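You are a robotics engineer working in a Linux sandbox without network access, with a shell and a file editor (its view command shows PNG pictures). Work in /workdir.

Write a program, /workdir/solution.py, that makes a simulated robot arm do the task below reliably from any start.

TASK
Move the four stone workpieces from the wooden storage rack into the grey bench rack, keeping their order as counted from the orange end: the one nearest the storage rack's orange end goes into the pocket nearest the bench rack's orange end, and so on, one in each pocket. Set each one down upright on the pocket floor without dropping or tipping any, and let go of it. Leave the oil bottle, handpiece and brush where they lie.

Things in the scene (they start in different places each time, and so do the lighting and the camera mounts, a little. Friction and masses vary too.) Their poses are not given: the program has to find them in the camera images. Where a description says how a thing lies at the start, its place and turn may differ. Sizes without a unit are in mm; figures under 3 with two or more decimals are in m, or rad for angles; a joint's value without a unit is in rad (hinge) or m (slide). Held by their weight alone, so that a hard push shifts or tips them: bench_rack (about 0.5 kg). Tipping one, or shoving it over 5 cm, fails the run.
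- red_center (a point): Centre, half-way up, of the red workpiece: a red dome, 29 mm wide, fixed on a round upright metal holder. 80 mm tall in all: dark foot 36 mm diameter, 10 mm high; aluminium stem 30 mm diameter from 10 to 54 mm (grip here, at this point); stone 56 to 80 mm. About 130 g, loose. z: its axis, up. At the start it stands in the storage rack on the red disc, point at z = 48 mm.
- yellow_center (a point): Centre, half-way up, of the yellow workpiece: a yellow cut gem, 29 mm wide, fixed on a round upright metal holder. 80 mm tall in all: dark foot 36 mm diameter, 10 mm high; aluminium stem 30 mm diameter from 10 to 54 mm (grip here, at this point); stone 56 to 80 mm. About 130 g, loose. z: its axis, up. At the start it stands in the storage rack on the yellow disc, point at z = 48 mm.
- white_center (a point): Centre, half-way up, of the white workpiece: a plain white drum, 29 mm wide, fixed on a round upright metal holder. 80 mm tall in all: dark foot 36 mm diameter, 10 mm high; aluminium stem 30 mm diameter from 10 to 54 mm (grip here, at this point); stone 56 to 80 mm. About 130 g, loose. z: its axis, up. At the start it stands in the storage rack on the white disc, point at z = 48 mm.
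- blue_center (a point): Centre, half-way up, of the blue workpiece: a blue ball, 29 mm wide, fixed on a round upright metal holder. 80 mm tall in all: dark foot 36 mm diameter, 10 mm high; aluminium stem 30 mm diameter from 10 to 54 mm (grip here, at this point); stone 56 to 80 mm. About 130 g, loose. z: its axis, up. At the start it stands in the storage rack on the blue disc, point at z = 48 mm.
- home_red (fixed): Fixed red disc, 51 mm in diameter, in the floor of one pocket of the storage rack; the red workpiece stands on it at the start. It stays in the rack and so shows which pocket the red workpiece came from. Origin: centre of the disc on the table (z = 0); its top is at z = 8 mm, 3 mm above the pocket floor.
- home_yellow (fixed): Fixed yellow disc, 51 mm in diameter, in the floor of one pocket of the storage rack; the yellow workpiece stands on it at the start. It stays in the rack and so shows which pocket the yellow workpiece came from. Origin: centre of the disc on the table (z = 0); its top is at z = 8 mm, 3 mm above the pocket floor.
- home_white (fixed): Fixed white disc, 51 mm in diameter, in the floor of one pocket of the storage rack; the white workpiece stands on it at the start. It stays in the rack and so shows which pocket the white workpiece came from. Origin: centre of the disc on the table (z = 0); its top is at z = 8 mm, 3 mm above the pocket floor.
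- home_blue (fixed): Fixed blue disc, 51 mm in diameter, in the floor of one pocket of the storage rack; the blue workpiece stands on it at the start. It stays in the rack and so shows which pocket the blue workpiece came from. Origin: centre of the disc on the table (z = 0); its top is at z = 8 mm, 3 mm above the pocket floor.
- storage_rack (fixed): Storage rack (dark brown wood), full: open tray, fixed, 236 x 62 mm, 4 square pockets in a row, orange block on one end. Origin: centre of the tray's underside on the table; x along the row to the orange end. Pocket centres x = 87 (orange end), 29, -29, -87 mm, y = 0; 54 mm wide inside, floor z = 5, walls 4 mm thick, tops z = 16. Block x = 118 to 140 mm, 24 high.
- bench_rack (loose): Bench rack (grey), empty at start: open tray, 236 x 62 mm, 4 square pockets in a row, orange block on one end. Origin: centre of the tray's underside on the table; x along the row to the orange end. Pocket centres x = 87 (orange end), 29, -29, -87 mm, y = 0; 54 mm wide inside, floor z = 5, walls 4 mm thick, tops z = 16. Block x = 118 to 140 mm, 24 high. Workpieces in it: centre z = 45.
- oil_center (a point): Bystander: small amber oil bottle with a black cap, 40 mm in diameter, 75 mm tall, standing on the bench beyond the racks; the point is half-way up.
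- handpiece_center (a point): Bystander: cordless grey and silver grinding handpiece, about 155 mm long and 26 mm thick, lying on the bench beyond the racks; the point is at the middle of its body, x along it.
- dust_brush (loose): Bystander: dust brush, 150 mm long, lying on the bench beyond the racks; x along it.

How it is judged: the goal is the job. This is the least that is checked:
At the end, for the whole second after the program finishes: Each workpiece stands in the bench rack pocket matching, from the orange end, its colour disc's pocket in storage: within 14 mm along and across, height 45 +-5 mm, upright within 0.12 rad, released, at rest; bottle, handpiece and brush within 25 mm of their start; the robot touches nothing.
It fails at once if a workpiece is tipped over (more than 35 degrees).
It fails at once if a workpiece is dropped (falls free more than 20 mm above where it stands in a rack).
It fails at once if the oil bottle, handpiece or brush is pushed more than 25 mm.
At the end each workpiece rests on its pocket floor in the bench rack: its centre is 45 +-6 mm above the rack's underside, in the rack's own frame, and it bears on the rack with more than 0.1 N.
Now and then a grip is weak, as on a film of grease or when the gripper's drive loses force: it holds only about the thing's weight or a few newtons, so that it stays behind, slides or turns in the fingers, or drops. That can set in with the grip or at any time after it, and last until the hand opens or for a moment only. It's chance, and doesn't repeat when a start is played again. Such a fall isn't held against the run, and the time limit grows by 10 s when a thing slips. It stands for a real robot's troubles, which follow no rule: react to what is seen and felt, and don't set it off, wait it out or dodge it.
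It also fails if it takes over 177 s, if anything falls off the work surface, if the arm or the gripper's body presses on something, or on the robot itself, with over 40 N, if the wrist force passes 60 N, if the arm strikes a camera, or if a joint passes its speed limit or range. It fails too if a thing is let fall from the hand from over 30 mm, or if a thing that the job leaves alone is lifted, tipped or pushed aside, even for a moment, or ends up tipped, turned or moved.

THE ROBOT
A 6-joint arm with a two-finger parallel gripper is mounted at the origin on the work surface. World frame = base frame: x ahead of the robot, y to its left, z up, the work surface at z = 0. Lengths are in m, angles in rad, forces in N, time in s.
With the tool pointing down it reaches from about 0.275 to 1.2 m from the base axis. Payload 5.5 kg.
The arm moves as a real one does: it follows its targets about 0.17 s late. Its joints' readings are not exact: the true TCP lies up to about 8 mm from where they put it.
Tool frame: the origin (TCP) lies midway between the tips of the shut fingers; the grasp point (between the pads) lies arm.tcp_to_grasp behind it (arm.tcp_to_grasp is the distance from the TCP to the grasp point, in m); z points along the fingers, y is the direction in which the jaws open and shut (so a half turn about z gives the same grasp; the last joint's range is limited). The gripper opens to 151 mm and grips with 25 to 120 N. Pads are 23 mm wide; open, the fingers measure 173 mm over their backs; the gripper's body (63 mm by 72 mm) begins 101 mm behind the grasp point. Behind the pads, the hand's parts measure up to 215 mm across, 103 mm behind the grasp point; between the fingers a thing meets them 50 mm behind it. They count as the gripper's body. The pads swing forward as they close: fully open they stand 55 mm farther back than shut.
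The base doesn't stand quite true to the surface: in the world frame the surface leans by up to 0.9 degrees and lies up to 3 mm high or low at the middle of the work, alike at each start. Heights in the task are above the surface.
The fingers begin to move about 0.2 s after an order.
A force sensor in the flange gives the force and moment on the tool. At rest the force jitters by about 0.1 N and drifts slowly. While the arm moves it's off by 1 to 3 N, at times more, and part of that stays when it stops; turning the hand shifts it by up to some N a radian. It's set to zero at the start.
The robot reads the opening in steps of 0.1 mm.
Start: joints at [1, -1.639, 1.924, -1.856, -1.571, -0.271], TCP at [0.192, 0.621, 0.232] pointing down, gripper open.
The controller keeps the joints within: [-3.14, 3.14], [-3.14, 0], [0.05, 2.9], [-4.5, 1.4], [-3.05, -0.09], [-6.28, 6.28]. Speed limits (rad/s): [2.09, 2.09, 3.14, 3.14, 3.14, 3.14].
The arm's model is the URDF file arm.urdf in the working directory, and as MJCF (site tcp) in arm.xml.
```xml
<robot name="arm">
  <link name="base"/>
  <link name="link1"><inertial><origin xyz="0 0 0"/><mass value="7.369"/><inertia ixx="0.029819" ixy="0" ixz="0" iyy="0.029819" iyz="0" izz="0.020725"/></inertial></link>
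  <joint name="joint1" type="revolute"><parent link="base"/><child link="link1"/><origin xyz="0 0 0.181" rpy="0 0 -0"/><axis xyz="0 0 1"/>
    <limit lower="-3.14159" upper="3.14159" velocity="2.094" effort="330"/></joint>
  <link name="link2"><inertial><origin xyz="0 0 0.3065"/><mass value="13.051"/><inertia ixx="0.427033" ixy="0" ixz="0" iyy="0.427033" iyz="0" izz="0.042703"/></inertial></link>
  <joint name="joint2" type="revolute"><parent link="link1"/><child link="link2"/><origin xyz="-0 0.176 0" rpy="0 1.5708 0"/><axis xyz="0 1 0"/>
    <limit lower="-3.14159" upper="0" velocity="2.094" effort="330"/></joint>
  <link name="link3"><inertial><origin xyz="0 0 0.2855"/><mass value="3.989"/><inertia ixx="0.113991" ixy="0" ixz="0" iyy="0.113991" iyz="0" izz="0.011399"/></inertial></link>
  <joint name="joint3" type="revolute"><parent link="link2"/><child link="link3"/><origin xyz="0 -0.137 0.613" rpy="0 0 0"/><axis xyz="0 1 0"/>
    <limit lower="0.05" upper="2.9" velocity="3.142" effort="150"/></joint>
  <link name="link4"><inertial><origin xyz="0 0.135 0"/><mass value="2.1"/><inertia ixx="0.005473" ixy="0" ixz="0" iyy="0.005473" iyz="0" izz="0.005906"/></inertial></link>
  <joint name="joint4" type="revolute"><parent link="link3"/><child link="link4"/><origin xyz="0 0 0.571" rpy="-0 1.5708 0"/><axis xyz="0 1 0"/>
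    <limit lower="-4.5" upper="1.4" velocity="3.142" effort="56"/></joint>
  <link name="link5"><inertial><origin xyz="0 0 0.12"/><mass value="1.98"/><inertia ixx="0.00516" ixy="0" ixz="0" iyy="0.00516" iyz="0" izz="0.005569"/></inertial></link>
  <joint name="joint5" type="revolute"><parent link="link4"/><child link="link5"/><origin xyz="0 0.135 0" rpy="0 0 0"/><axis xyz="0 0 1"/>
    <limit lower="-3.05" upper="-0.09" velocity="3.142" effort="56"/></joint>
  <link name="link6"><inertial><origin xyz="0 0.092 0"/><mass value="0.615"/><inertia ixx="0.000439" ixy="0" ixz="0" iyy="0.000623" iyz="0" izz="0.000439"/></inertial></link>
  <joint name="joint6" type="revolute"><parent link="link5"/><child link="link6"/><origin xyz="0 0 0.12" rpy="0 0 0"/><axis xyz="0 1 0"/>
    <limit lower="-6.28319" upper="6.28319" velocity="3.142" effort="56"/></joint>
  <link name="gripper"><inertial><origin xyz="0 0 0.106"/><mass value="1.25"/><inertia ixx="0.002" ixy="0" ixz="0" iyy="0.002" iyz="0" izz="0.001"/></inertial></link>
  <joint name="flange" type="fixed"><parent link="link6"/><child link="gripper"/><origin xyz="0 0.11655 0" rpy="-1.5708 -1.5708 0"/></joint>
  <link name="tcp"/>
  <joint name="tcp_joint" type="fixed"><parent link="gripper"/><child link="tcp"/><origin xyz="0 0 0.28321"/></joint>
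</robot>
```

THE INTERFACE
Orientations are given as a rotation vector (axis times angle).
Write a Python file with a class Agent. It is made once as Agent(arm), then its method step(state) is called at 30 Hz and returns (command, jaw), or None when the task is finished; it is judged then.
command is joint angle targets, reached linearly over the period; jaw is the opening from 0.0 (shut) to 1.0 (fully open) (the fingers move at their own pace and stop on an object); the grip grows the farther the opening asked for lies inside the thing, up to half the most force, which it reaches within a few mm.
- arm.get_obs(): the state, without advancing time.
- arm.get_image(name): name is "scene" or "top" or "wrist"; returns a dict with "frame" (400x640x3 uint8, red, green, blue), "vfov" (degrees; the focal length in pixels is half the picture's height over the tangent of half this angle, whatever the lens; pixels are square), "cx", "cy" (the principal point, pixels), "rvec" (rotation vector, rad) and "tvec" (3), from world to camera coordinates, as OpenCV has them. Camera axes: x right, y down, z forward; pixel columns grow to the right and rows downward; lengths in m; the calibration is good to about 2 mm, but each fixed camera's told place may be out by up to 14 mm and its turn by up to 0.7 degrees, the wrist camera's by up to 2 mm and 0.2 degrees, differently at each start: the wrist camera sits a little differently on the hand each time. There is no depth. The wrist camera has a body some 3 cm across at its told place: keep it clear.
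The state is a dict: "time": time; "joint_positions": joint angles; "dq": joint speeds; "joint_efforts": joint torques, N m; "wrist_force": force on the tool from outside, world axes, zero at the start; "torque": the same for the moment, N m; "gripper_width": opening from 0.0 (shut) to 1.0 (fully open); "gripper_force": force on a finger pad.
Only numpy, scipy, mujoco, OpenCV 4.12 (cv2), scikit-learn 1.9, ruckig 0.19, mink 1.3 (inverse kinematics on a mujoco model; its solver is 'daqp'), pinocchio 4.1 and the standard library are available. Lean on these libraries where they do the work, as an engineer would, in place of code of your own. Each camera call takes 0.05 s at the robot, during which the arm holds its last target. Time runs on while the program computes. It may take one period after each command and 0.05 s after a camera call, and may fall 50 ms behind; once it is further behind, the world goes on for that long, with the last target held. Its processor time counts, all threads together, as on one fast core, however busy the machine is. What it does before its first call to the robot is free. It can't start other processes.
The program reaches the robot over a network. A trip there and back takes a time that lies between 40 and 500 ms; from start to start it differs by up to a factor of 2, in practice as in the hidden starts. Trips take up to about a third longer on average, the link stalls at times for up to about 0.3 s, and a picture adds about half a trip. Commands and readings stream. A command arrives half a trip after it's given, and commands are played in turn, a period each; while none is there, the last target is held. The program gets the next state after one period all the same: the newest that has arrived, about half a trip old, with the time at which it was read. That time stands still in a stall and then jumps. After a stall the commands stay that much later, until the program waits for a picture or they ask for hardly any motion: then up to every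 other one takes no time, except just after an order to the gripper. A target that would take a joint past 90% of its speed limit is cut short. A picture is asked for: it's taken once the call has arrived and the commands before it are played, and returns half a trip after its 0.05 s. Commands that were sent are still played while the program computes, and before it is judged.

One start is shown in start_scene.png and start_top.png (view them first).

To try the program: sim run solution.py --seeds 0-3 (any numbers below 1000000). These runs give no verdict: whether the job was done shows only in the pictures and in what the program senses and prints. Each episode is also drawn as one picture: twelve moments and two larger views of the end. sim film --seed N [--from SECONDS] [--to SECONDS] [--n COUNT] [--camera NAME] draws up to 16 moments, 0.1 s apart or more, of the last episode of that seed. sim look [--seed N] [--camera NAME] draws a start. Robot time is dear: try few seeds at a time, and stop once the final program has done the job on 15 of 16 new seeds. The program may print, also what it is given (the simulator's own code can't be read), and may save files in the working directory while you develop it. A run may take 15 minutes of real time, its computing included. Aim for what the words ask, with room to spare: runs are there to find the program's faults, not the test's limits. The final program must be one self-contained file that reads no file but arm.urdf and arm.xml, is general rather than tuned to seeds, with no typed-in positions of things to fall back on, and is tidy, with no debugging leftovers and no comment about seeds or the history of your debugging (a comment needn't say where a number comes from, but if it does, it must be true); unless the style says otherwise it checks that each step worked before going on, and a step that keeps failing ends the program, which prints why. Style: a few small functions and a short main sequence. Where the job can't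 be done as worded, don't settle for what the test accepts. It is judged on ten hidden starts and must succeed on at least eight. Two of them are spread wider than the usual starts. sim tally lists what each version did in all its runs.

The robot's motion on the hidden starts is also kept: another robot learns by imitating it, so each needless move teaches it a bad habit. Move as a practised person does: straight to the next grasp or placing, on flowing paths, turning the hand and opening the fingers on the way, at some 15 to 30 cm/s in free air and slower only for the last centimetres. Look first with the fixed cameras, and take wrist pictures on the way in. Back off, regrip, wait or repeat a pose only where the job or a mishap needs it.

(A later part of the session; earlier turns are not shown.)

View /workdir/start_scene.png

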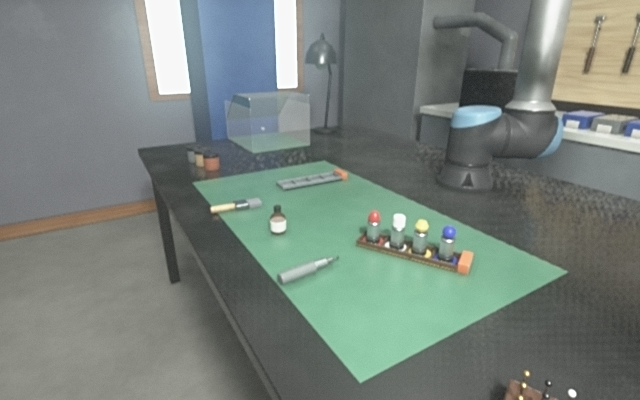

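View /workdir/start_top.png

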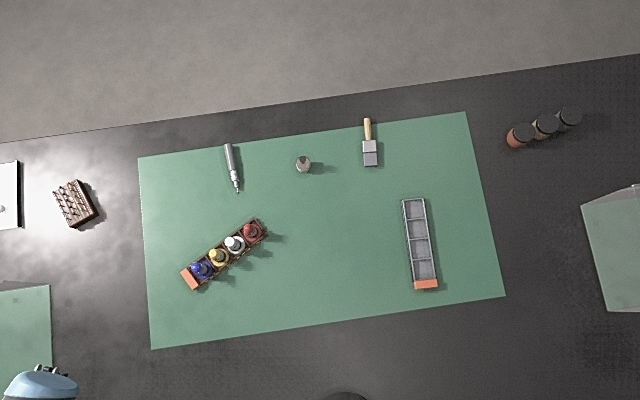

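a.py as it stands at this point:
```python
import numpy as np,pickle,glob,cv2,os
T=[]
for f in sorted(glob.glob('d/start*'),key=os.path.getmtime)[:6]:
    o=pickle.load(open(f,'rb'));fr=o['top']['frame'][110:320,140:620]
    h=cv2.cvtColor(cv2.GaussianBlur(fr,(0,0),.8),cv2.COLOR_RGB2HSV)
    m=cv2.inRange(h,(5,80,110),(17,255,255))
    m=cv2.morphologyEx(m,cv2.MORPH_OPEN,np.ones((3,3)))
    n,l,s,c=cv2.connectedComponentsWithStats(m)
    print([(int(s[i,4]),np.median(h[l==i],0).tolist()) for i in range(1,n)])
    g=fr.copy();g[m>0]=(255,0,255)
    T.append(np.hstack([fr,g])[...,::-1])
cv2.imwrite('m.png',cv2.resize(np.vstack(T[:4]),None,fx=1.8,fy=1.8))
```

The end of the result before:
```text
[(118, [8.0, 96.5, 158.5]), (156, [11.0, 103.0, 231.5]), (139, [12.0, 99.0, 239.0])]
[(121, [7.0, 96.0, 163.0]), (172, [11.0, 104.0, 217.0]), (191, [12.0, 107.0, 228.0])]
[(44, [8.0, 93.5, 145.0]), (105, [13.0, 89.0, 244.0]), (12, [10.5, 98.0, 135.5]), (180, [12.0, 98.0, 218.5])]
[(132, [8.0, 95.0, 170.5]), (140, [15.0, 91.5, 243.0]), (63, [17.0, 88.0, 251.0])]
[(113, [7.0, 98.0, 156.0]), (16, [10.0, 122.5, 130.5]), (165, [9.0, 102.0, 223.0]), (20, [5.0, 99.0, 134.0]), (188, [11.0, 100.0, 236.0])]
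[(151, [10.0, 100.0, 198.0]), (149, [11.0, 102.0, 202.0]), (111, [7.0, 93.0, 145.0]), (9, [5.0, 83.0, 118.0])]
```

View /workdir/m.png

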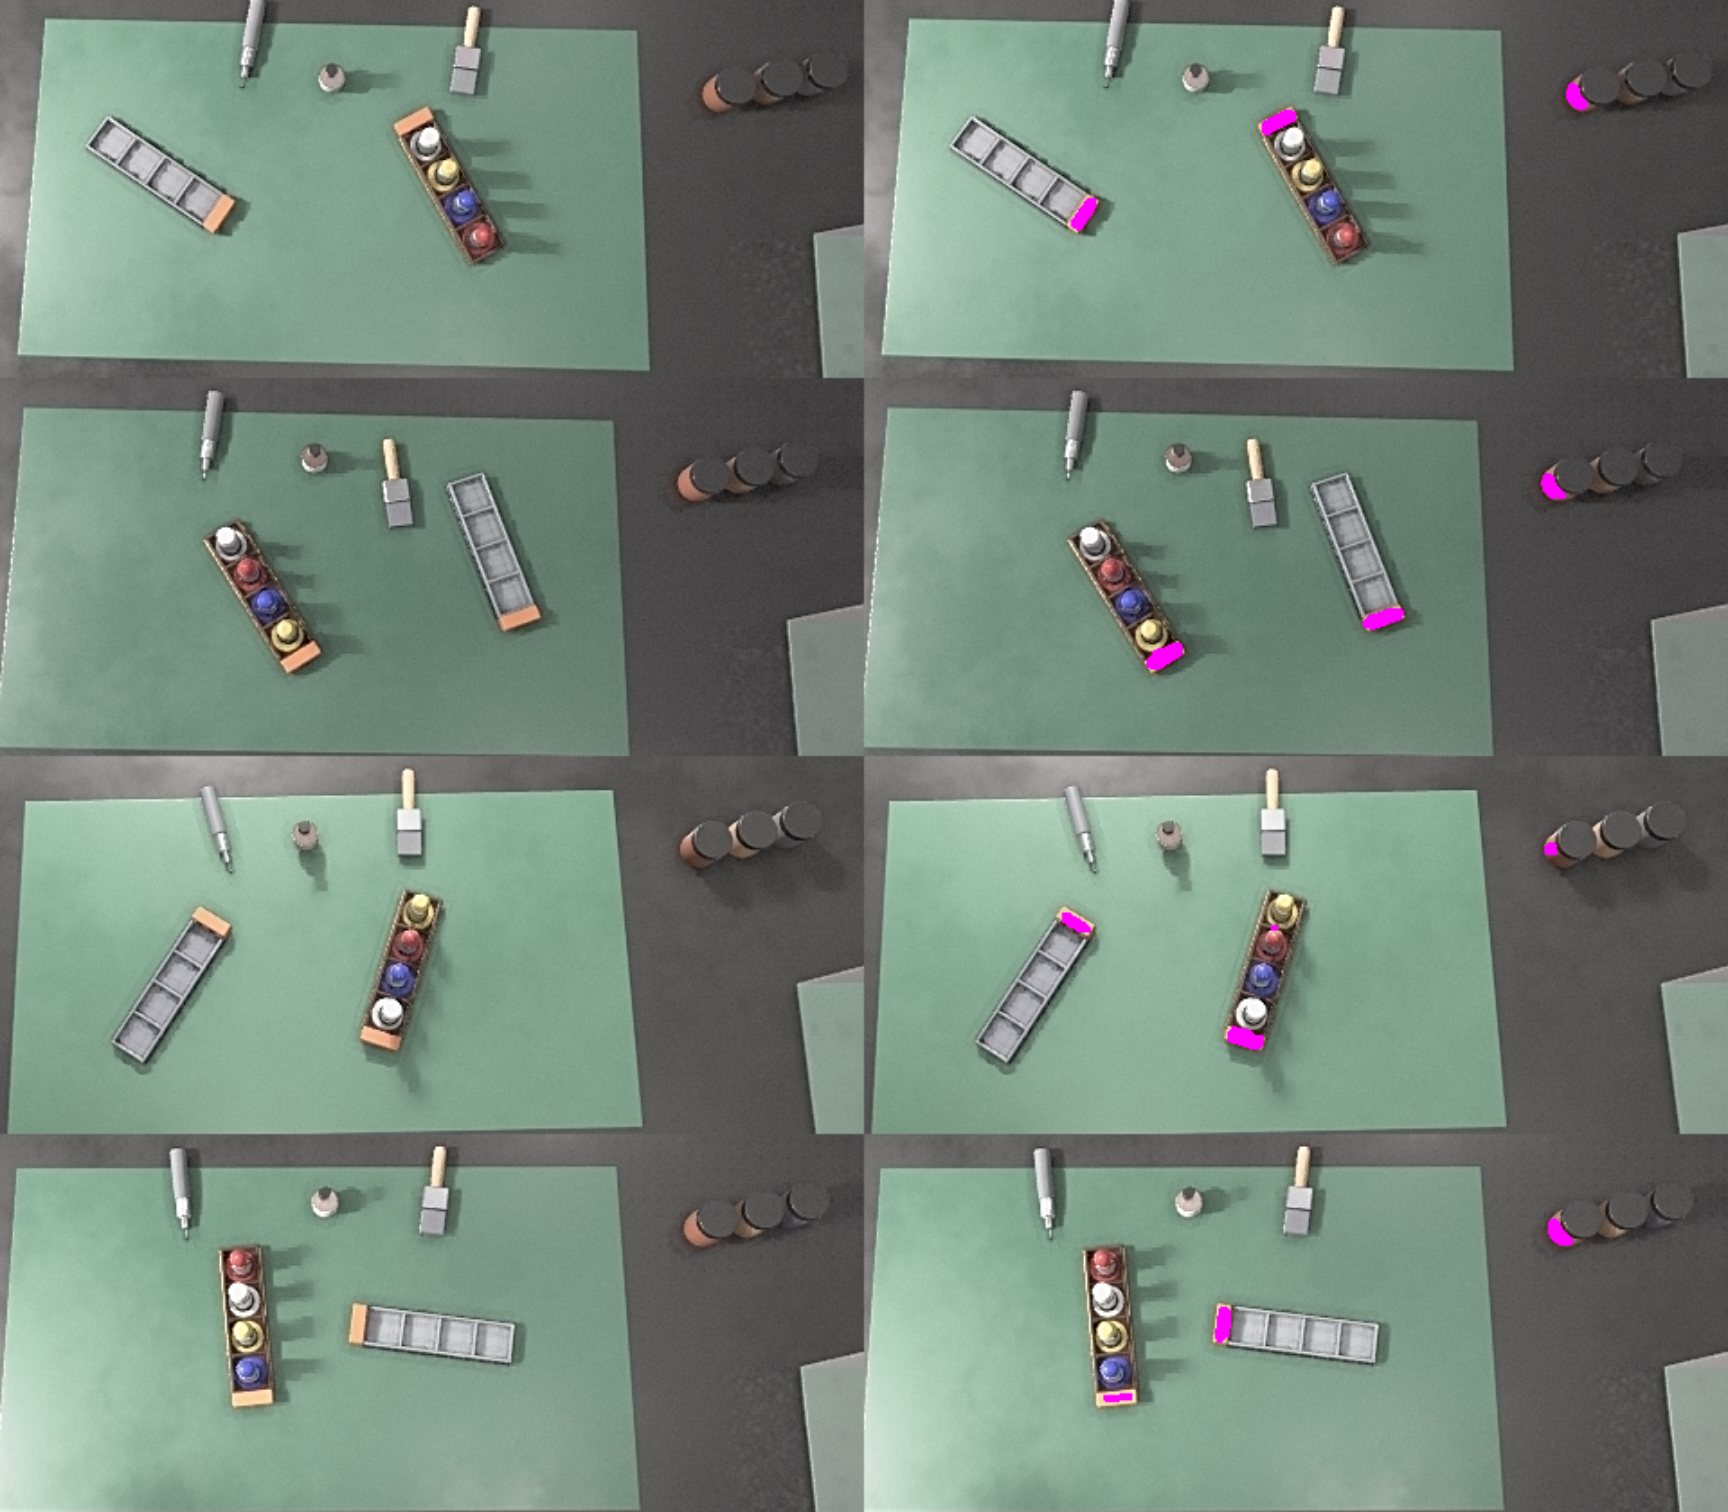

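```bash
cd /workdir; cat > base.py <<'E'
import cv2, mink, mujoco, ruckig
import numpy as np
from scipy.spatial.transform import Rotation
cv2.setNumThreads(1)
DT=1/30
POCKETS=np.array([.087,.029,-.029,-.087])
class View:
    def __init__(s,im):
        s.rgb=im['frame']; s.R=Rotation.from_rotvec(im['rvec']).as_matrix(); s.t=np.asarray(im['tvec'])
        s.f=s.rgb.shape[0]/2/np.tan(np.radians(im['vfov']/2)); s.c=np.array([im['cx'],im['cy']]); s.eye=-s.R.T@s.t
        s.hsv=cv2.cvtColor(cv2.GaussianBlur(s.rgb,(0,0),.8),cv2.COLOR_RGB2HSV)
    def project(s,P):
        P=P@s.R.T+s.t; return s.f*P[...,:2]/P[...,2:]+s.c
    def ground(s,uv,z):
        d=np.append((uv-s.c)/s.f,1)@s.R; return s.eye+d*(z-s.eye[2])/d[2]
    def mask(s,lo,hi): return cv2.inRange(s.hsv,lo,hi).astype('f')/255
def sample(img,uv):
    return cv2.remap(img,uv.astype('f'),None,cv2.INTER_LINEAR)
def grid(*a): return np.stack(np.meshgrid(*a,indexing='ij'),-1).reshape(-1,len(a))
def place(pose,P):
    pose=np.asarray(pose)[...,None,:]; c,s=np.cos(pose[...,3]),np.sin(pose[...,3]); x,y,z=np.atleast_2d(P).T
    return pose[...,:3]+np.stack([c*x-s*y,s*x+c*y,z+0*c],-1)
def find_racks(v):
    orange=v.mask((4,55,130),(24,255,255)); mat=v.mask((50,25,30),(95,255,255)); vivid=v.mask((0,70,40),(180,255,255))*(1-mat)
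    L=np.linspace
    block=grid(L(-.008,.008,3),L(-.027,.027,7),[.024])
    body=grid(L(-.243,-.015,16),L(-.027,.027,4),[.016])
    around=np.vstack([grid(L(-.243,.008,16),[-.038,.038],[.012]),grid([-.255,.019],L(-.027,.027,5),[.012])])
    n,_,st,cs=cv2.connectedComponentsWithStats(cv2.morphologyEx(orange,cv2.MORPH_OPEN,np.ones((4,4))).astype('u1'))
    out=[]
    for c in cs[1:][st[1:,4]>30]:
        pose=np.array([*v.ground(c,.024)[:2],0,0])
        for r,a,k in((.008,np.pi,91),(.006,.06,7),(.002,.02,7)):
            C=pose+grid(L(-r,r,5),L(-r,r,5),[0],L(-a,a,k))
            f=lambda m,P:sample(m,v.project(place(C,P))).mean(-1)
            sc=f(orange,block)-f(mat,body)+f(mat,around)
            pose=C[sc.argmax()]
        out.append((sc.max(),np.append(place(pose,[-.129,0,0])[0],pose[3]),f(vivid,body)[sc.argmax()]))
    out.sort(key=lambda o:-o[0])
    return out
E
cat > a.py <<'E'
from base import *
import pickle,glob,os,time
for f in sorted(glob.glob('d/start*'),key=os.path.getmtime):
    o=pickle.load(open(f,'rb'));t=time.time();r=find_racks(View(o['top']))
    print(round(time.time()-t,3),[(round(float(a),2),np.round(b,3).tolist(),round(float(c),2)) for a,b,c in r[:3]])
E
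python a.py
cat base.py > probe1.py; cat >> probe1.py <<'E'
import pickle
class Agent:
    def __init__(s,arm):
        s.arm=arm; s.m=mujoco.MjModel.from_xml_path('arm.xml'); s.cfg=mink.Configuration(s.m); s.task=mink.FrameTask('tcp','site',1.,1.)
        s.g=s.main(); s.jaw=1.; s.log=[]; s.ims=[]
    def step(s,st):
        s.st=st; r=next(s.g,None)
        if r is not None: s.log.append((dict(st),s.pose.copy(),s.jaw))
        return r
    def cmd(s,p):
        s.pose=p
        R=Rotation.from_euler('ZX',[p[3],np.pi]).as_matrix()
        s.task.set_target(mink.SE3.from_rotation_and_translation(mink.SO3.from_matrix(R),p[:3]))
        for _ in range(2): s.cfg.integrate_inplace(mink.solve_ik(s.cfg,[s.task],1.,'daqp',1e-9),1.)
        return s.cfg.q.copy(),s.jaw
    def move(s,p,v=.25):
        a=s.pose.copy();p=np.array(p);n=int(30*max(.5,1.5*np.linalg.norm((p-a)*[1,1,1,.2])/v))
        for u in np.linspace(0,1,n+1)[1:]: yield s.cmd(a+(p-a)*u*u*(3-2*u))
    def wait(s,t):
        for _ in range(int(t*30)): yield s.cmd(s.pose)
    def pic(s,tag,n='wrist'): s.ims.append((tag,s.arm.get_image(n),s.pose.copy(),s.arm.get_obs()))
    def main(s):
        s.cfg.update(s.st['joint_positions']);T=s.cfg.get_transform_frame_to_world('tcp','site');R=T.rotation().as_matrix()
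        s.pose=np.append(T.translation(),np.arctan2(R[1,0],R[0,0]))
        s.pic('top','top');r=sorted(find_racks(View(s.ims[0][1]))[:2],key=lambda o:-o[2]);S,B=r[0][1],r[1][1]
        s.jaw=.06/.151
        for tag,rk in(('S',S),('B',B)):
            yaw=s.pose[3]+(rk[3]-s.pose[3]+np.pi/2)%np.pi-np.pi/2
            k=3 if np.cos(yaw-rk[3])>0 else 0
            p=place(rk,[POCKETS[k],0,.135])[0]
            yield from s.move([*p,yaw]); s.pic(tag+'0'); yield from s.wait(.3); s.pic(tag+'1')
            p=place(rk,[POCKETS[3-k],0,.135])[0]
            yield from s.move([*p,yaw]); s.pic(tag+'2')
            s.jaw=.03/.151
        s.pic('top','top')
        pickle.dump((S,B,s.ims,s.log),open('d/p1_%d.pkl'%(int(s.ims[0][1]['frame'].sum())),'wb'))
E
sim run probe1.py --seeds 0-2
```

```text
0.111 [(1.96, [0.581, 0.285, 0.0, -2.138], 0.0), (1.66, [0.561, -0.197, 0.0, 0.525], 0.61), (1.0, [0.74, 0.531, 0.0, 1.606], 0.02)]
0.076 [(1.91, [0.629, -0.281, 0.0, -2.806], 0.02), (1.59, [0.546, 0.101, 0.0, -2.563], 0.53), (0.91, [0.819, 0.575, 0.0, 2.207], 0.03)]
0.075 [(1.93, [0.501, 0.266, 0.0, -0.579], 0.01), (1.83, [0.538, -0.11, 0.0, 2.826], 0.51), (1.45, [0.496, -0.097, 0.0, -0.313], 0.5)]
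0.119 [(1.95, [0.56, -0.191, 0.0, 1.446], 0.04), (1.64, [0.592, 0.116, 0.0, -3.032], 0.51), (1.01, [0.603, 0.581, 0.0, 0.698], 0.06)]
0.091 [(1.92, [0.5, -0.113, 0.0, -2.051], 0.0), (1.7, [0.511, 0.273, 0.0, -2.646], 0.57), (0.94, [0.768, 0.556, 0.0, 1.745], 0.03)]
0.063 [(1.87, [0.617, 0.215, 0.0, -0.788], 0.4), (1.87, [0.686, -0.1, 0.0, -1.061], 0.01), (0.91, [0.57, 0.577, 0.0, 0.651], 0.02)]
0.063 [(1.95, [0.626, 0.143, 0.0, -2.876], 0.0), (1.85, [0.535, -0.175, 0.0, -1.346], 0.58), (0.95, [0.516, -0.085, 0.0, -1.353], 0.22)]
0.106 [(1.83, [0.477, 0.196, 0.0, 2.031], 0.0), (1.71, [0.557, -0.264, 0.0, -1.732], 0.55), (1.0, [0.591, 0.571, 0.0, 0.768], 0.08)]
0.075 [(1.99, [0.475, -0.226, 0.0, 2.151], 0.04), (1.76, [0.575, 0.112, 0.0, -2.207], 0.43), (0.94, [0.524, 0.04, 0.0, 0.951], 0.36)]
0.078 [(1.95, [0.532, 0.246, 0.0, 2.64], 0.0), (1.91, [0.587, -0.147, 0.0, 1.739], 0.6), (0.85, [0.615, 0.577, 0.0, 0.868], 0.04)]
0.098 [(1.85, [0.559, -0.319, 0.0, -0.821], 0.01), (1.73, [0.415, 0.191, 0.0, 1.808], 0.58), (1.0, [0.856, 0.773, 0.0, -0.116], 0.0)]
0.049 [(1.92, [0.541, -0.247, 0.0, -2.337], 0.01), (1.62, [0.564, 0.189, 0.0, -2.942], 0.5), (0.66, [0.746, -0.732, 0.0, 1.815], 0.11)]
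seed 0: ran (13.58 s, 0.12 s of it while the program computed)
  peaks (forces smoothed over 0.04 s; joint_speed as a share of its limit): {'wrist_N': 1.25, 'joint_speed': 0.32}
seed 1: ran (15.4 s, 0.08 s of it while the program computed)
  peaks (forces smoothed over 0.04 s; joint_speed as a share of its limit): {'wrist_N': 1.25, 'joint_speed': 0.29}
seed 2: ran (13.79 s, 0.08 s of it while the program computed)
  peaks (forces smoothed over 0.04 s; joint_speed as a share of its limit): {'wrist_N': 1.25, 'joint_speed': 0.26}
seed 0 drawn, picture: /workdir/pics/film_15_0.png
seed 1 drawn, picture: /workdir/pics/film_15_1.png
seed 2 drawn, picture: /workdir/pics/film_15_2.png
3 run
```

```bash
cd /workdir; cat > a.py <<'E'
from base import *
import pickle,glob,os,time
T=[]
for f in sorted(glob.glob('d/p1*'),key=os.path.getmtime):
    S,B,ims,log=pickle.load(open(f,'rb'))
    T.append(np.vstack([i[1]['frame'] for i in ims if i[0] in('S0','S2','B0','B2')]))
cv2.imwrite('m.png',np.hstack(T)[...,::-1])
E
python a.py
```

View /workdir/m.png

View /workdir/pics/film_15_0.png

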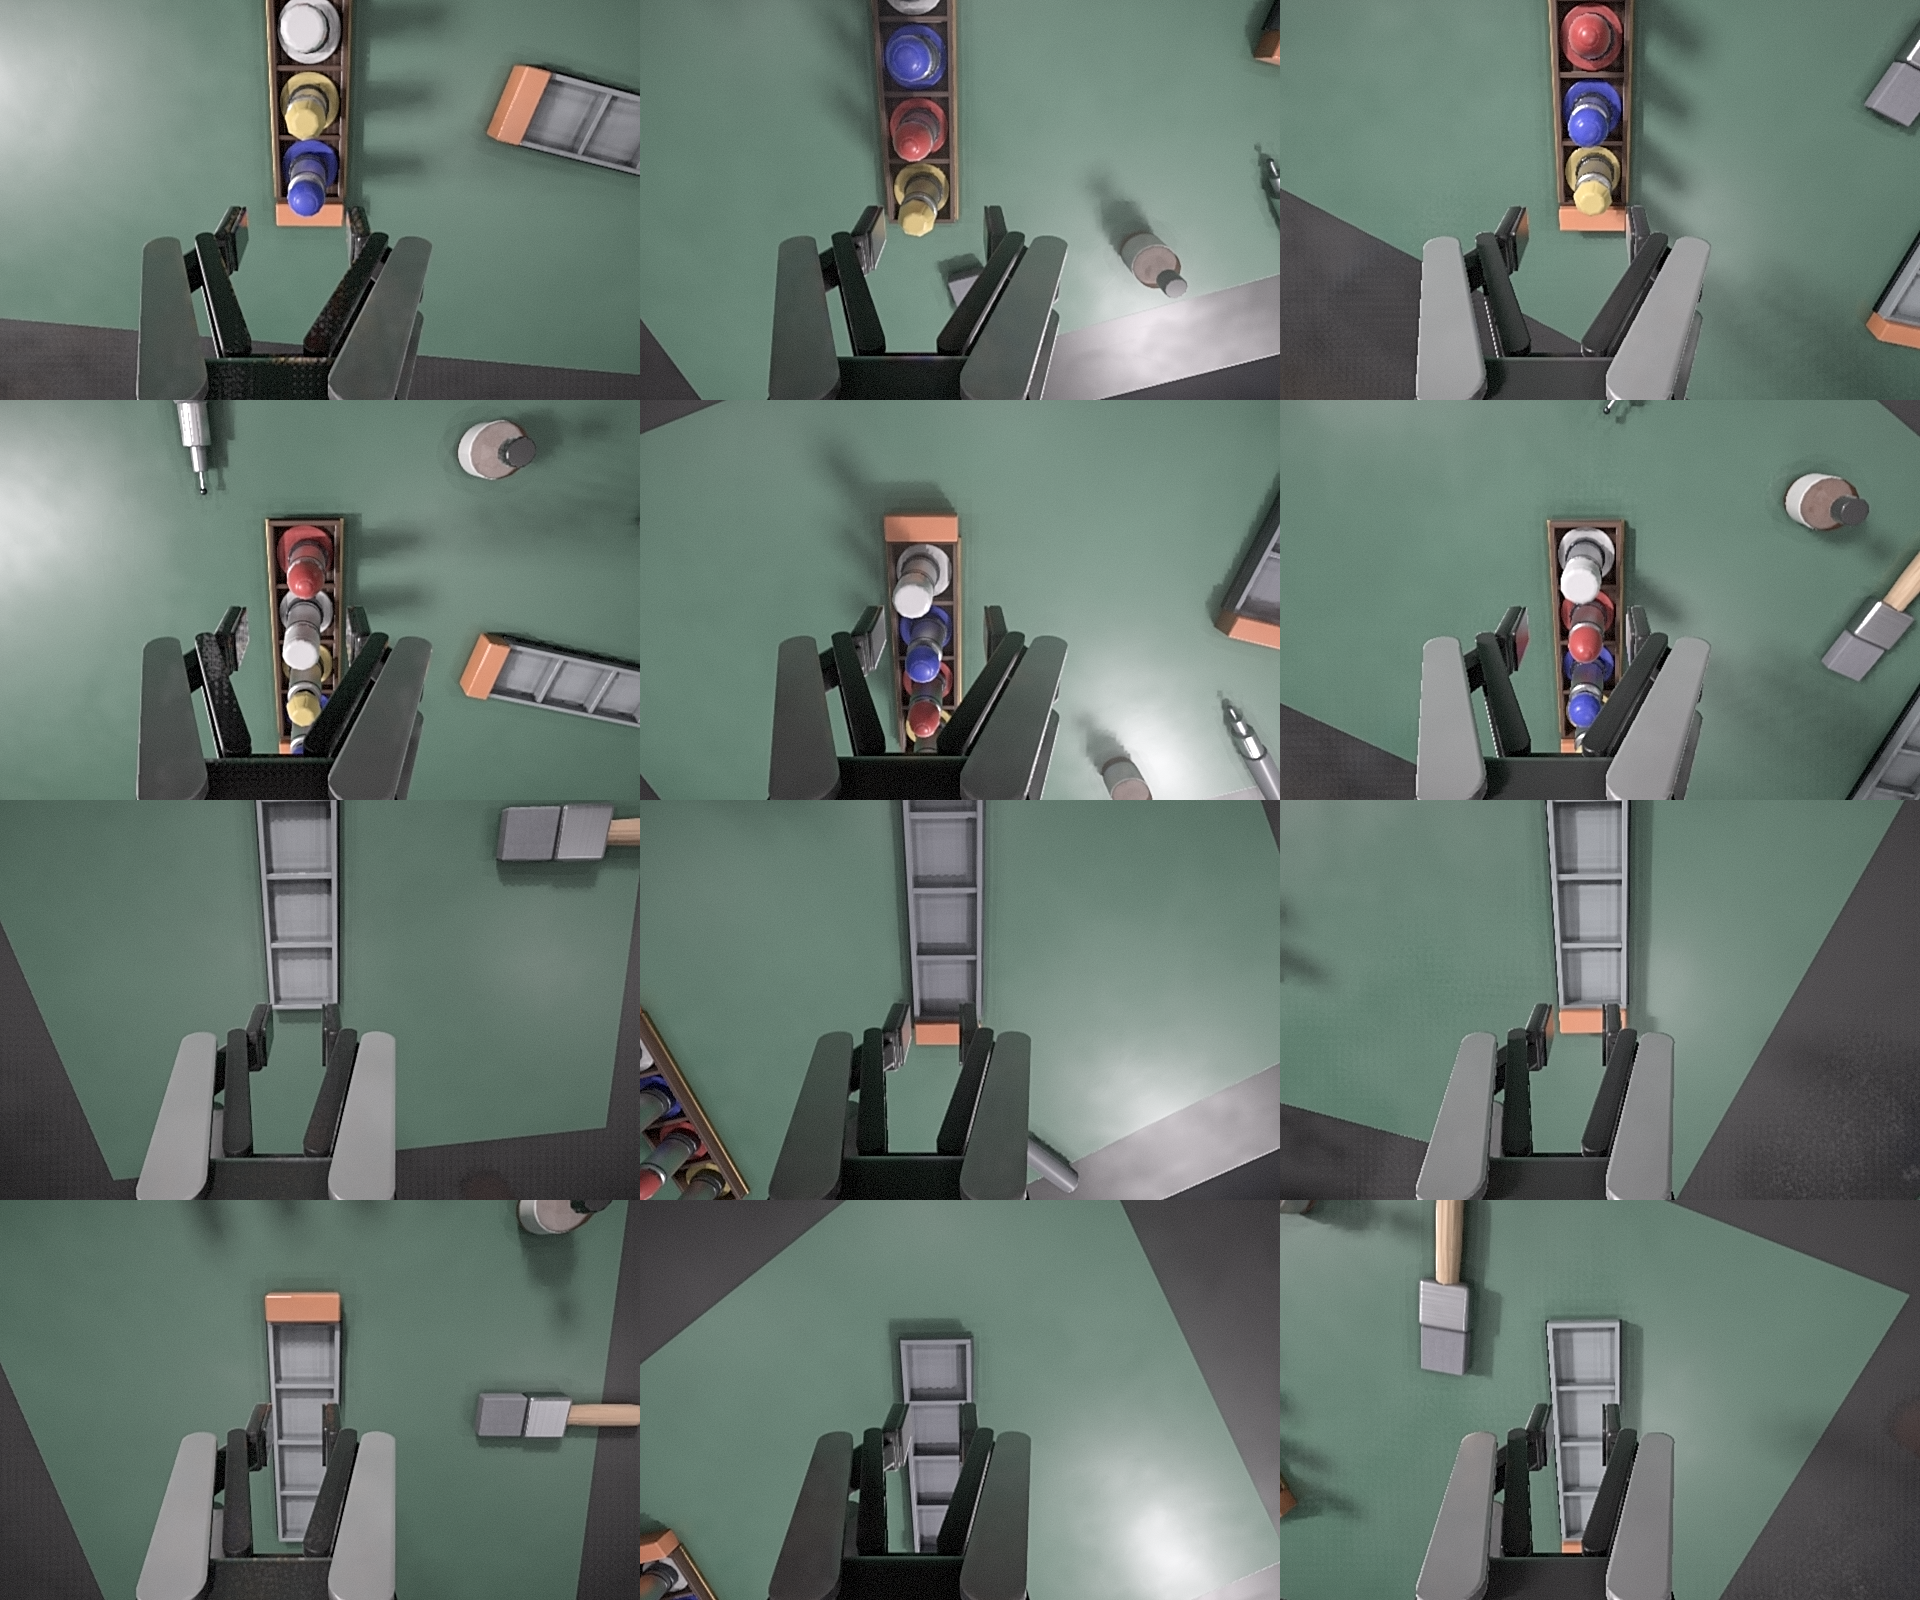

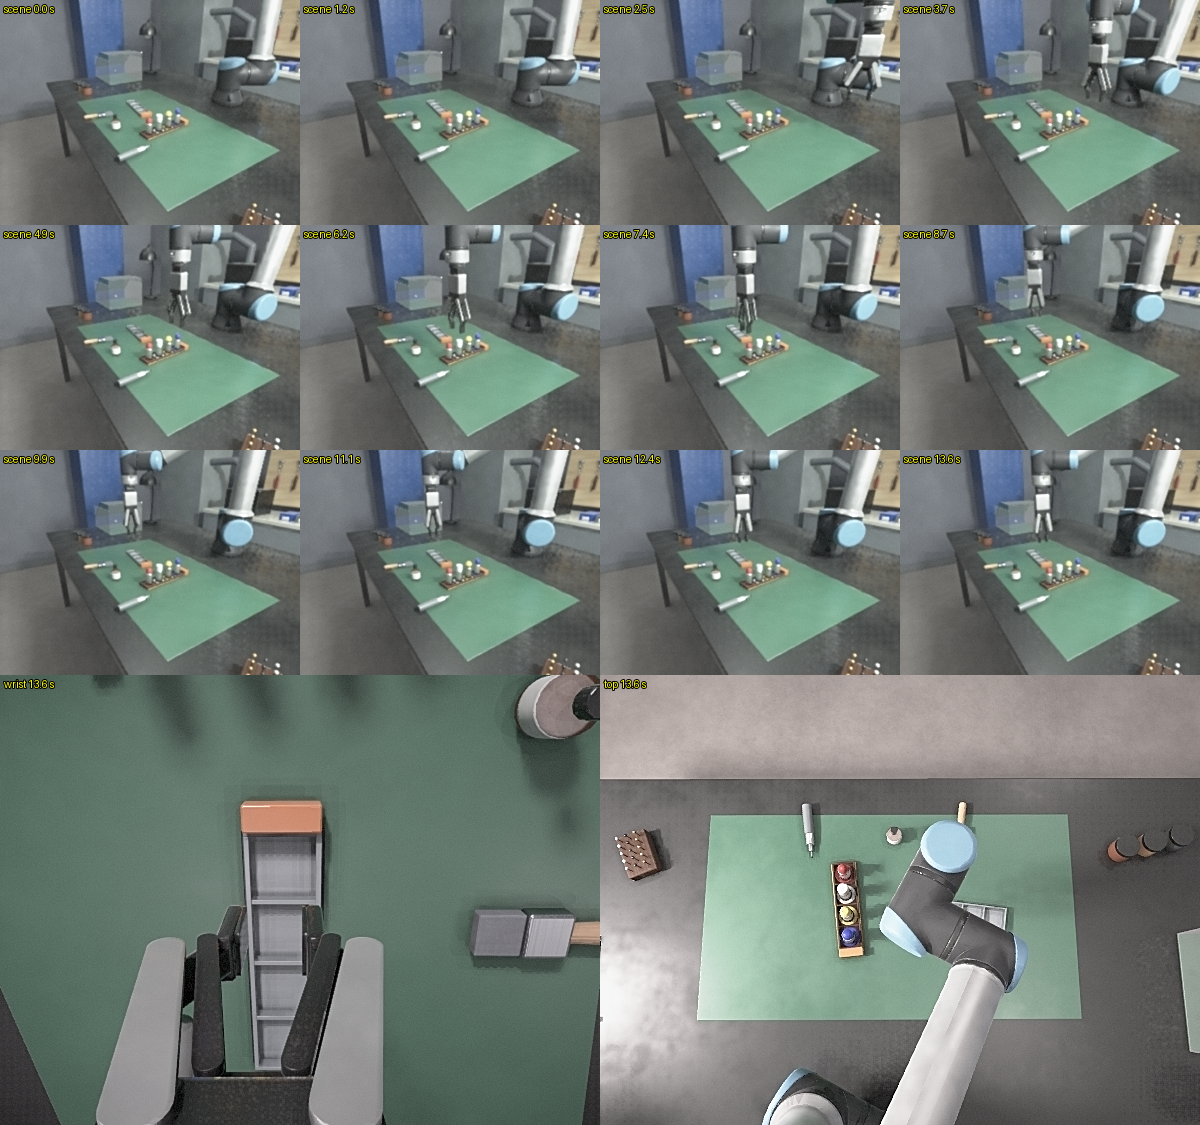

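```bash
cd /workdir; cat > fit.py <<'E'
from base import *
L=np.linspace
def rim(cx,hx,hy,z,d,n=7):
    u=L(-.85,.85,n)
    return np.vstack([grid(cx+u*hx,[-hy-d,hy+d],[z]),grid([cx-hx-d,cx+hx+d],u*hy,[z])])
def fit_rack(v,pose):
    r,g,b=np.log(cv2.GaussianBlur(v.rgb.astype('f'),(0,0),.8)+10).transpose(2,0,1)
    e=.0015
    cues=[((r+g+b)/3,.25,*[np.vstack([rim(x,.027,.027,.016,d) for x in POCKETS]) for d in(e,-e)]),
      (r-g,.25,*[grid(L(-.115,.115,20),[-.031-d,.031+d],[.016]) for d in(-e,e)]),
      (r-g,.3,*[rim(.129,.011,.031,.024,d) for d in(-e,e)])]
    def score(C):
        s=0
        for img,k,a,b in cues:
            ua,ub=v.project(place(C,a)),v.project(place(C,b))
            ok=(ua[...,1]>4)&(ua[...,1]<200)
            s=s+(np.tanh((sample(img,ua)-sample(img,ub))/k)*ok).sum(-1)
        return s
    pose=pose.copy()
    for r,n,h,a,k in((.028,29,0,0,1),(.003,5,.008,.025,5),(.002,5,.004,.012,5),(.001,5,.002,.006,3),(.0005,3,.001,.003,3)):
        D=grid(L(-r,r,n),L(-r,r,n),L(-h,h,k),L(-a,a,k))
        C=pose+D; sc=score(C); pose=C[sc.argmax()]
    return pose,sc.max()
E
cat > a.py <<'E'
from fit import *
import pickle,glob,os,time
np.set_printoptions(precision=4,suppress=True,linewidth=160)
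m=mujoco.MjModel.from_xml_path('arm.xml');d=mujoco.MjData(m)
def fk(q): d.qpos[:]=q;mujoco.mj_kinematics(m,d);return d.site_xpos[0].copy()
T=[]
for f in sorted(glob.glob('d/p1*'),key=os.path.getmtime):
    S,B,ims,log=pickle.load(open(f,'rb'));U=[]
    for tag,im,pose,st in ims[1:-1]:
        v=View(im);p0=S if tag[0]=='S' else B;t=time.time();p,sc=fit_rack(v,p0);print(tag,p,p-p0,round(sc),round(time.time()-t,3),v.eye)
        g=cv2.resize(v.rgb,None,fx=2,fy=2,interpolation=cv2.INTER_CUBIC)
        for u in v.project(place(p,np.vstack([rim(x,.027,.027,.016,0) for x in POCKETS]+[rim(.129,.011,.031,.024,0)]))): cv2.circle(g,tuple(np.round(u*2+.5).astype(int)),1,(0,255,255),-1)
        U.append(g[:500,450:750])
    T.append(np.hstack(U))
cv2.imwrite('m.png',np.vstack(T)[...,::-1])
for i,(st,p,j) in enumerate(log[:160]):
    if i%3==0:print(i,st['time'],p[:3],fk(st['joint_positions']),round(st['gripper_width']*151,1),st['wrist_force'])
E
python a.py
```

View /workdir/m.png

```text
S0 [ 0.5858  0.1138  0.003  -3.0348] [-0.0065 -0.002   0.003  -0.003 ] 71 0.036 [0.604  0.1067 0.359 ]
S1 [ 0.5863  0.1138  0.004  -3.0348] [-0.006 -0.002  0.004 -0.003] 71 0.033 [0.6062 0.102  0.3583]
S2 [ 0.5853  0.1138  0.003  -3.0318] [-0.007 -0.002  0.003  0.   ] 34 0.033 [0.764  0.1192 0.3586]
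B0 [ 0.5592 -0.197   0.006   1.4521] [-0.001 -0.006  0.006  0.006] 72 0.033 [ 0.5796 -0.1768  0.3583]
B1 [ 0.5597 -0.1965  0.006   1.4461] [-0.0005 -0.0055  0.006   0.    ] 73 0.032 [ 0.5768 -0.1806  0.3583]
B2 [ 0.5612 -0.193   0.014   1.4456] [ 0.001  -0.002   0.014  -0.0005] 57 0.032 [ 0.5969 -0.0219  0.3584]
S0 [ 0.5544 -0.1351  0.002   2.8229] [ 0.0165 -0.0255  0.002  -0.003 ] 79 0.032 [ 0.5296 -0.088   0.3587]
S1 [ 0.5539 -0.1351  0.002   2.8259] [ 0.016  -0.0255  0.002   0.    ] 75 0.032 [ 0.5309 -0.0912  0.3583]
S2 [ 0.5504 -0.1326  0.012   2.8194] [ 0.0125 -0.023   0.012  -0.0065] 36 0.032 [ 0.3789 -0.0417  0.3587]
B0 [ 0.518   0.2479  0.004  -0.5595] [ 0.0175 -0.0185  0.004   0.019 ] 79 0.032 [0.4951 0.2776 0.3584]
B1 [ 0.5185  0.2479  0.004  -0.563 ] [ 0.018  -0.0185  0.004   0.0155] 80 0.032 [0.4985 0.286  0.3583]
B2 [ 0.504   0.2609  0.004  -0.5385] [ 0.0035 -0.0055  0.004   0.04  ] 24 0.032 [0.3657 0.373  0.3584]
S0 [ 0.54    0.0932  0.002  -2.5536] [-0.006  -0.0075  0.002   0.0095] 73 0.032 [0.5627 0.0988 0.359 ]
S1 [ 0.5395  0.0927  0.002  -2.5541] [-0.0065 -0.008   0.002   0.009 ] 71 0.032 [0.5647 0.0947 0.3583]
S2 [ 0.542   0.0937  0.006  -2.5481] [-0.004 -0.007  0.006  0.015] 31 0.033 [0.6977 0.1811 0.3586]
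B0 [ 0.6209 -0.2867  0.005  -2.7934] [-0.008  -0.006   0.005   0.0125] 72 0.033 [ 0.6461 -0.2876  0.3583]
B1 [ 0.6199 -0.2867  0.004  -2.7874] [-0.009  -0.006   0.004   0.0185] 71 0.033 [ 0.6456 -0.291   0.3583]
B2 [ 0.6224 -0.2862  0.007  -2.7879] [-0.0065 -0.0055  0.007   0.018 ] 37 0.033 [ 0.7954 -0.239   0.3586]
0 0.0 [0.192  0.6209 0.232 ] [0.192 0.621 0.232] 151.0 [0. 0. 0.]
3 0.4667 [0.1929 0.6191 0.2317] [0.192 0.621 0.232] 151.0 [ 0.1388 -0.1042  0.0489]
6 0.5583 [0.1948 0.6153 0.231 ] [0.192 0.621 0.232] 151.0 [ 0.0951 -0.1685  0.0184]
9 0.6583 [0.1977 0.6095 0.23  ] [0.192 0.621 0.232] 151.0 [0.0704 0.2542 0.0253]
12 0.7583 [0.2015 0.6019 0.2287] [0.1924 0.6202 0.2319] 151.0 [-0.0646  0.0167  0.0327]
15 0.825 [0.2061 0.5925 0.2271] [0.193  0.619  0.2317] 144.8 [0.2307 0.0292 0.1284]
18 0.9583 [0.2115 0.5816 0.2253] [0.1951 0.6147 0.2309] 127.1 [-0.4368  0.4564  0.9223]
21 1.0667 [0.2176 0.5692 0.2231] [0.1978 0.6093 0.23  ] 108.3 [-0.4668 -0.1606  0.7094]
24 1.1333 [0.2245 0.5554 0.2208] [0.1999 0.605  0.2293] 94.9 [-0.1494 -0.7253  0.7119]
27 1.25 [0.232  0.5403 0.2182] [0.2048 0.5954 0.2277] 73.9 [-0.0527  0.2821 -0.4589]
30 1.3583 [0.24   0.524  0.2154] [0.2103 0.5843 0.2258] 60.2 [-0.3266 -0.3671 -0.9438]
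33 1.4583 [0.2485 0.5068 0.2125] [0.2162 0.5724 0.2238] 60.1 [ 0.4046  0.4163 -0.8124]
36 1.5583 [0.2576 0.4885 0.2094] [0.2229 0.5591 0.2215] 60.1 [-0.3097  0.8372 -0.5795]
39 1.6583 [0.267  0.4695 0.2061] [0.2302 0.5445 0.2191] 60.1 [-0.8235 -0.3662 -0.378 ]
42 1.7667 [0.2768 0.4498 0.2027] [0.2388 0.5273 0.2162] 60.1 [ 0.0359 -0.484  -0.8105]
45 1.8667 [0.2868 0.4294 0.1993] [0.2472 0.5104 0.2133] 60.1 [-0.055  -0.7051 -0.1127]
48 1.9667 [0.2972 0.4086 0.1957] [0.2562 0.4924 0.2102] 60.1 [-0.1274  0.4323  0.4922]
51 2.0417 [0.3077 0.3874 0.1921] [0.2632 0.4784 0.2078] 60.1 [-0.3973 -0.9809  0.1031]
54 2.1667 [0.3183 0.3659 0.1884] [0.2752 0.4541 0.2037] 60.1 [-0.6021 -0.2987  0.1794]
57 2.25 [0.329  0.3443 0.1847] [0.2836 0.4374 0.2008] 60.1 [-1.4172 -0.704   0.2683]
60 2.35 [0.3397 0.3227 0.181 ] [0.2938 0.4168 0.1973] 60.1 [-0.1671  0.2388  0.1243]
63 2.4583 [0.3504 0.3011 0.1774] [0.3051 0.394  0.1934] 60.1 [-1.0767 -1.1428 -0.7254]
66 2.5583 [0.361  0.2797 0.1737] [0.3157 0.3727 0.1897] 60.1 [-0.1553 -0.4621  0.819 ]
69 2.6583 [0.3714 0.2586 0.1701] [0.3264 0.3513 0.1861] 60.1 [-1.5642 -0.3578 -0.3579]
72 2.7583 [0.3817 0.2379 0.1666] [0.337  0.3297 0.1823] 60.1 [-0.3728  0.755  -1.4328]
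75 2.8667 [0.3916 0.2178 0.1631] [0.3486 0.3064 0.1784] 60.1 [-1.0089 -0.1741  0.1246]
78 2.95 [0.4013 0.1982 0.1598] [0.3574 0.2886 0.1753] 60.1 [-0.5569 -0.9857  0.0795]
81 3.0167 [0.4106 0.1795 0.1566] [0.3644 0.2745 0.1728] 60.1 [-0.2092 -1.1919  0.2432]
84 3.1583 [0.4195 0.1616 0.1535] [0.379  0.245  0.1678] 60.1 [-0.4179 -1.1396  0.7549]
87 3.2667 [0.4279 0.1446 0.1506] [0.3898 0.2231 0.164 ] 60.1 [-0.7655 -1.2956 -0.0605]
90 3.3667 [0.4357 0.1287 0.1479] [0.3995 0.2035 0.1607] 60.1 [-0.677  -1.4097  0.1954]
93 3.45 [0.443  0.1141 0.1454] [0.4072 0.1877 0.1579] 60.1 [-0.7697  0.0972  0.2014]
96 3.5417 [0.4496 0.1007 0.1431] [0.4155 0.171  0.1551] 60.1 [ 0.4637 -0.3393  0.1075]
99 3.6667 [0.4555 0.0888 0.1411] [0.4261 0.1494 0.1514] 60.1 [-0.7504 -2.2271  0.5551]
102 3.7667 [0.4607 0.0784 0.1393] [0.434  0.1333 0.1487] 60.1 [-1.1978 -0.2363  0.0091]
105 3.8583 [0.465  0.0696 0.1378] [0.4407 0.1196 0.1463] 60.1 [-0.7523 -1.5876  0.8196]
108 3.95 [0.4685 0.0626 0.1366] [0.4469 0.1069 0.1442] 60.1 [-0.2989 -0.9381  0.341 ]
111 4.0583 [0.471  0.0574 0.1357] [0.4535 0.0935 0.1419] 60.1 [ 0.2398 -1.1189 -0.8542]
114 4.1333 [0.4726 0.0542 0.1352] [0.4576 0.0852 0.1405] 60.1 [-1.2138 -1.6417 -0.105 ]
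117 4.2667 [0.4731 0.0532 0.135 ] [0.4637 0.0726 0.1383] 60.1 [ 0.1009 -1.2562 -0.4122]
120 4.7333 [0.4731 0.0532 0.135 ] [0.4729 0.0537 0.1351] 60.1 [-0.2885 -1.099   0.3964]
123 4.7333 [0.4731 0.0532 0.135 ] [0.4729 0.0537 0.1351] 60.1 [-0.2885 -1.099   0.3964]
126 4.9583 [0.4731 0.0532 0.135 ] [0.4731 0.0532 0.135 ] 60.1 [-0.5353 -1.0461 -0.1752]
129 5.425 [0.477  0.0557 0.135 ] [0.4731 0.0532 0.135 ] 60.1 [-0.4301 -0.9211  0.0115]
132 5.525 [0.4874 0.0625 0.135 ] [0.4732 0.0532 0.135 ] 60.1 [-0.5878 -0.9861 -0.0035]
135 5.625 [0.5029 0.0726 0.135 ] [0.4732 0.0533 0.135 ] 60.1 [-0.7041 -1.1533  0.161 ]
138 5.725 [0.5217 0.0849 0.135 ] [0.4749 0.0543 0.1349] 60.1 [-1.3031 -1.8819  0.484 ]
141 5.8167 [0.5425 0.0984 0.135 ] [0.4801 0.0576 0.135 ] 60.1 [-1.6128 -1.7086 -0.3194]
144 5.8917 [0.5635 0.1121 0.135 ] [0.4867 0.0618 0.1351] 60.1 [-1.0407 -1.8583  0.1898]
147 6.0 [0.5831 0.125  0.135 ] [0.4988 0.0697 0.1352] 60.1 [-1.9718 -1.9131 -0.2285]
150 6.125 [0.5999 0.1359 0.135 ] [0.5192 0.0827 0.1354] 60.1 [-1.5542 -1.8406  0.2631]
153 6.2167 [0.6122 0.144  0.135 ] [0.5369 0.094  0.1356] 60.1 [-0.7274 -1.5429  0.084 ]
156 6.2917 [0.6184 0.148  0.135 ] [0.5519 0.1038 0.1356] 60.1 [-0.2519 -1.7114 -0.0212]
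159 6.7667 [0.6187 0.1475 0.135 ] [0.6157 0.1461 0.1351] 60.1 [ 0.5369 -0.7    -0.3455]
```

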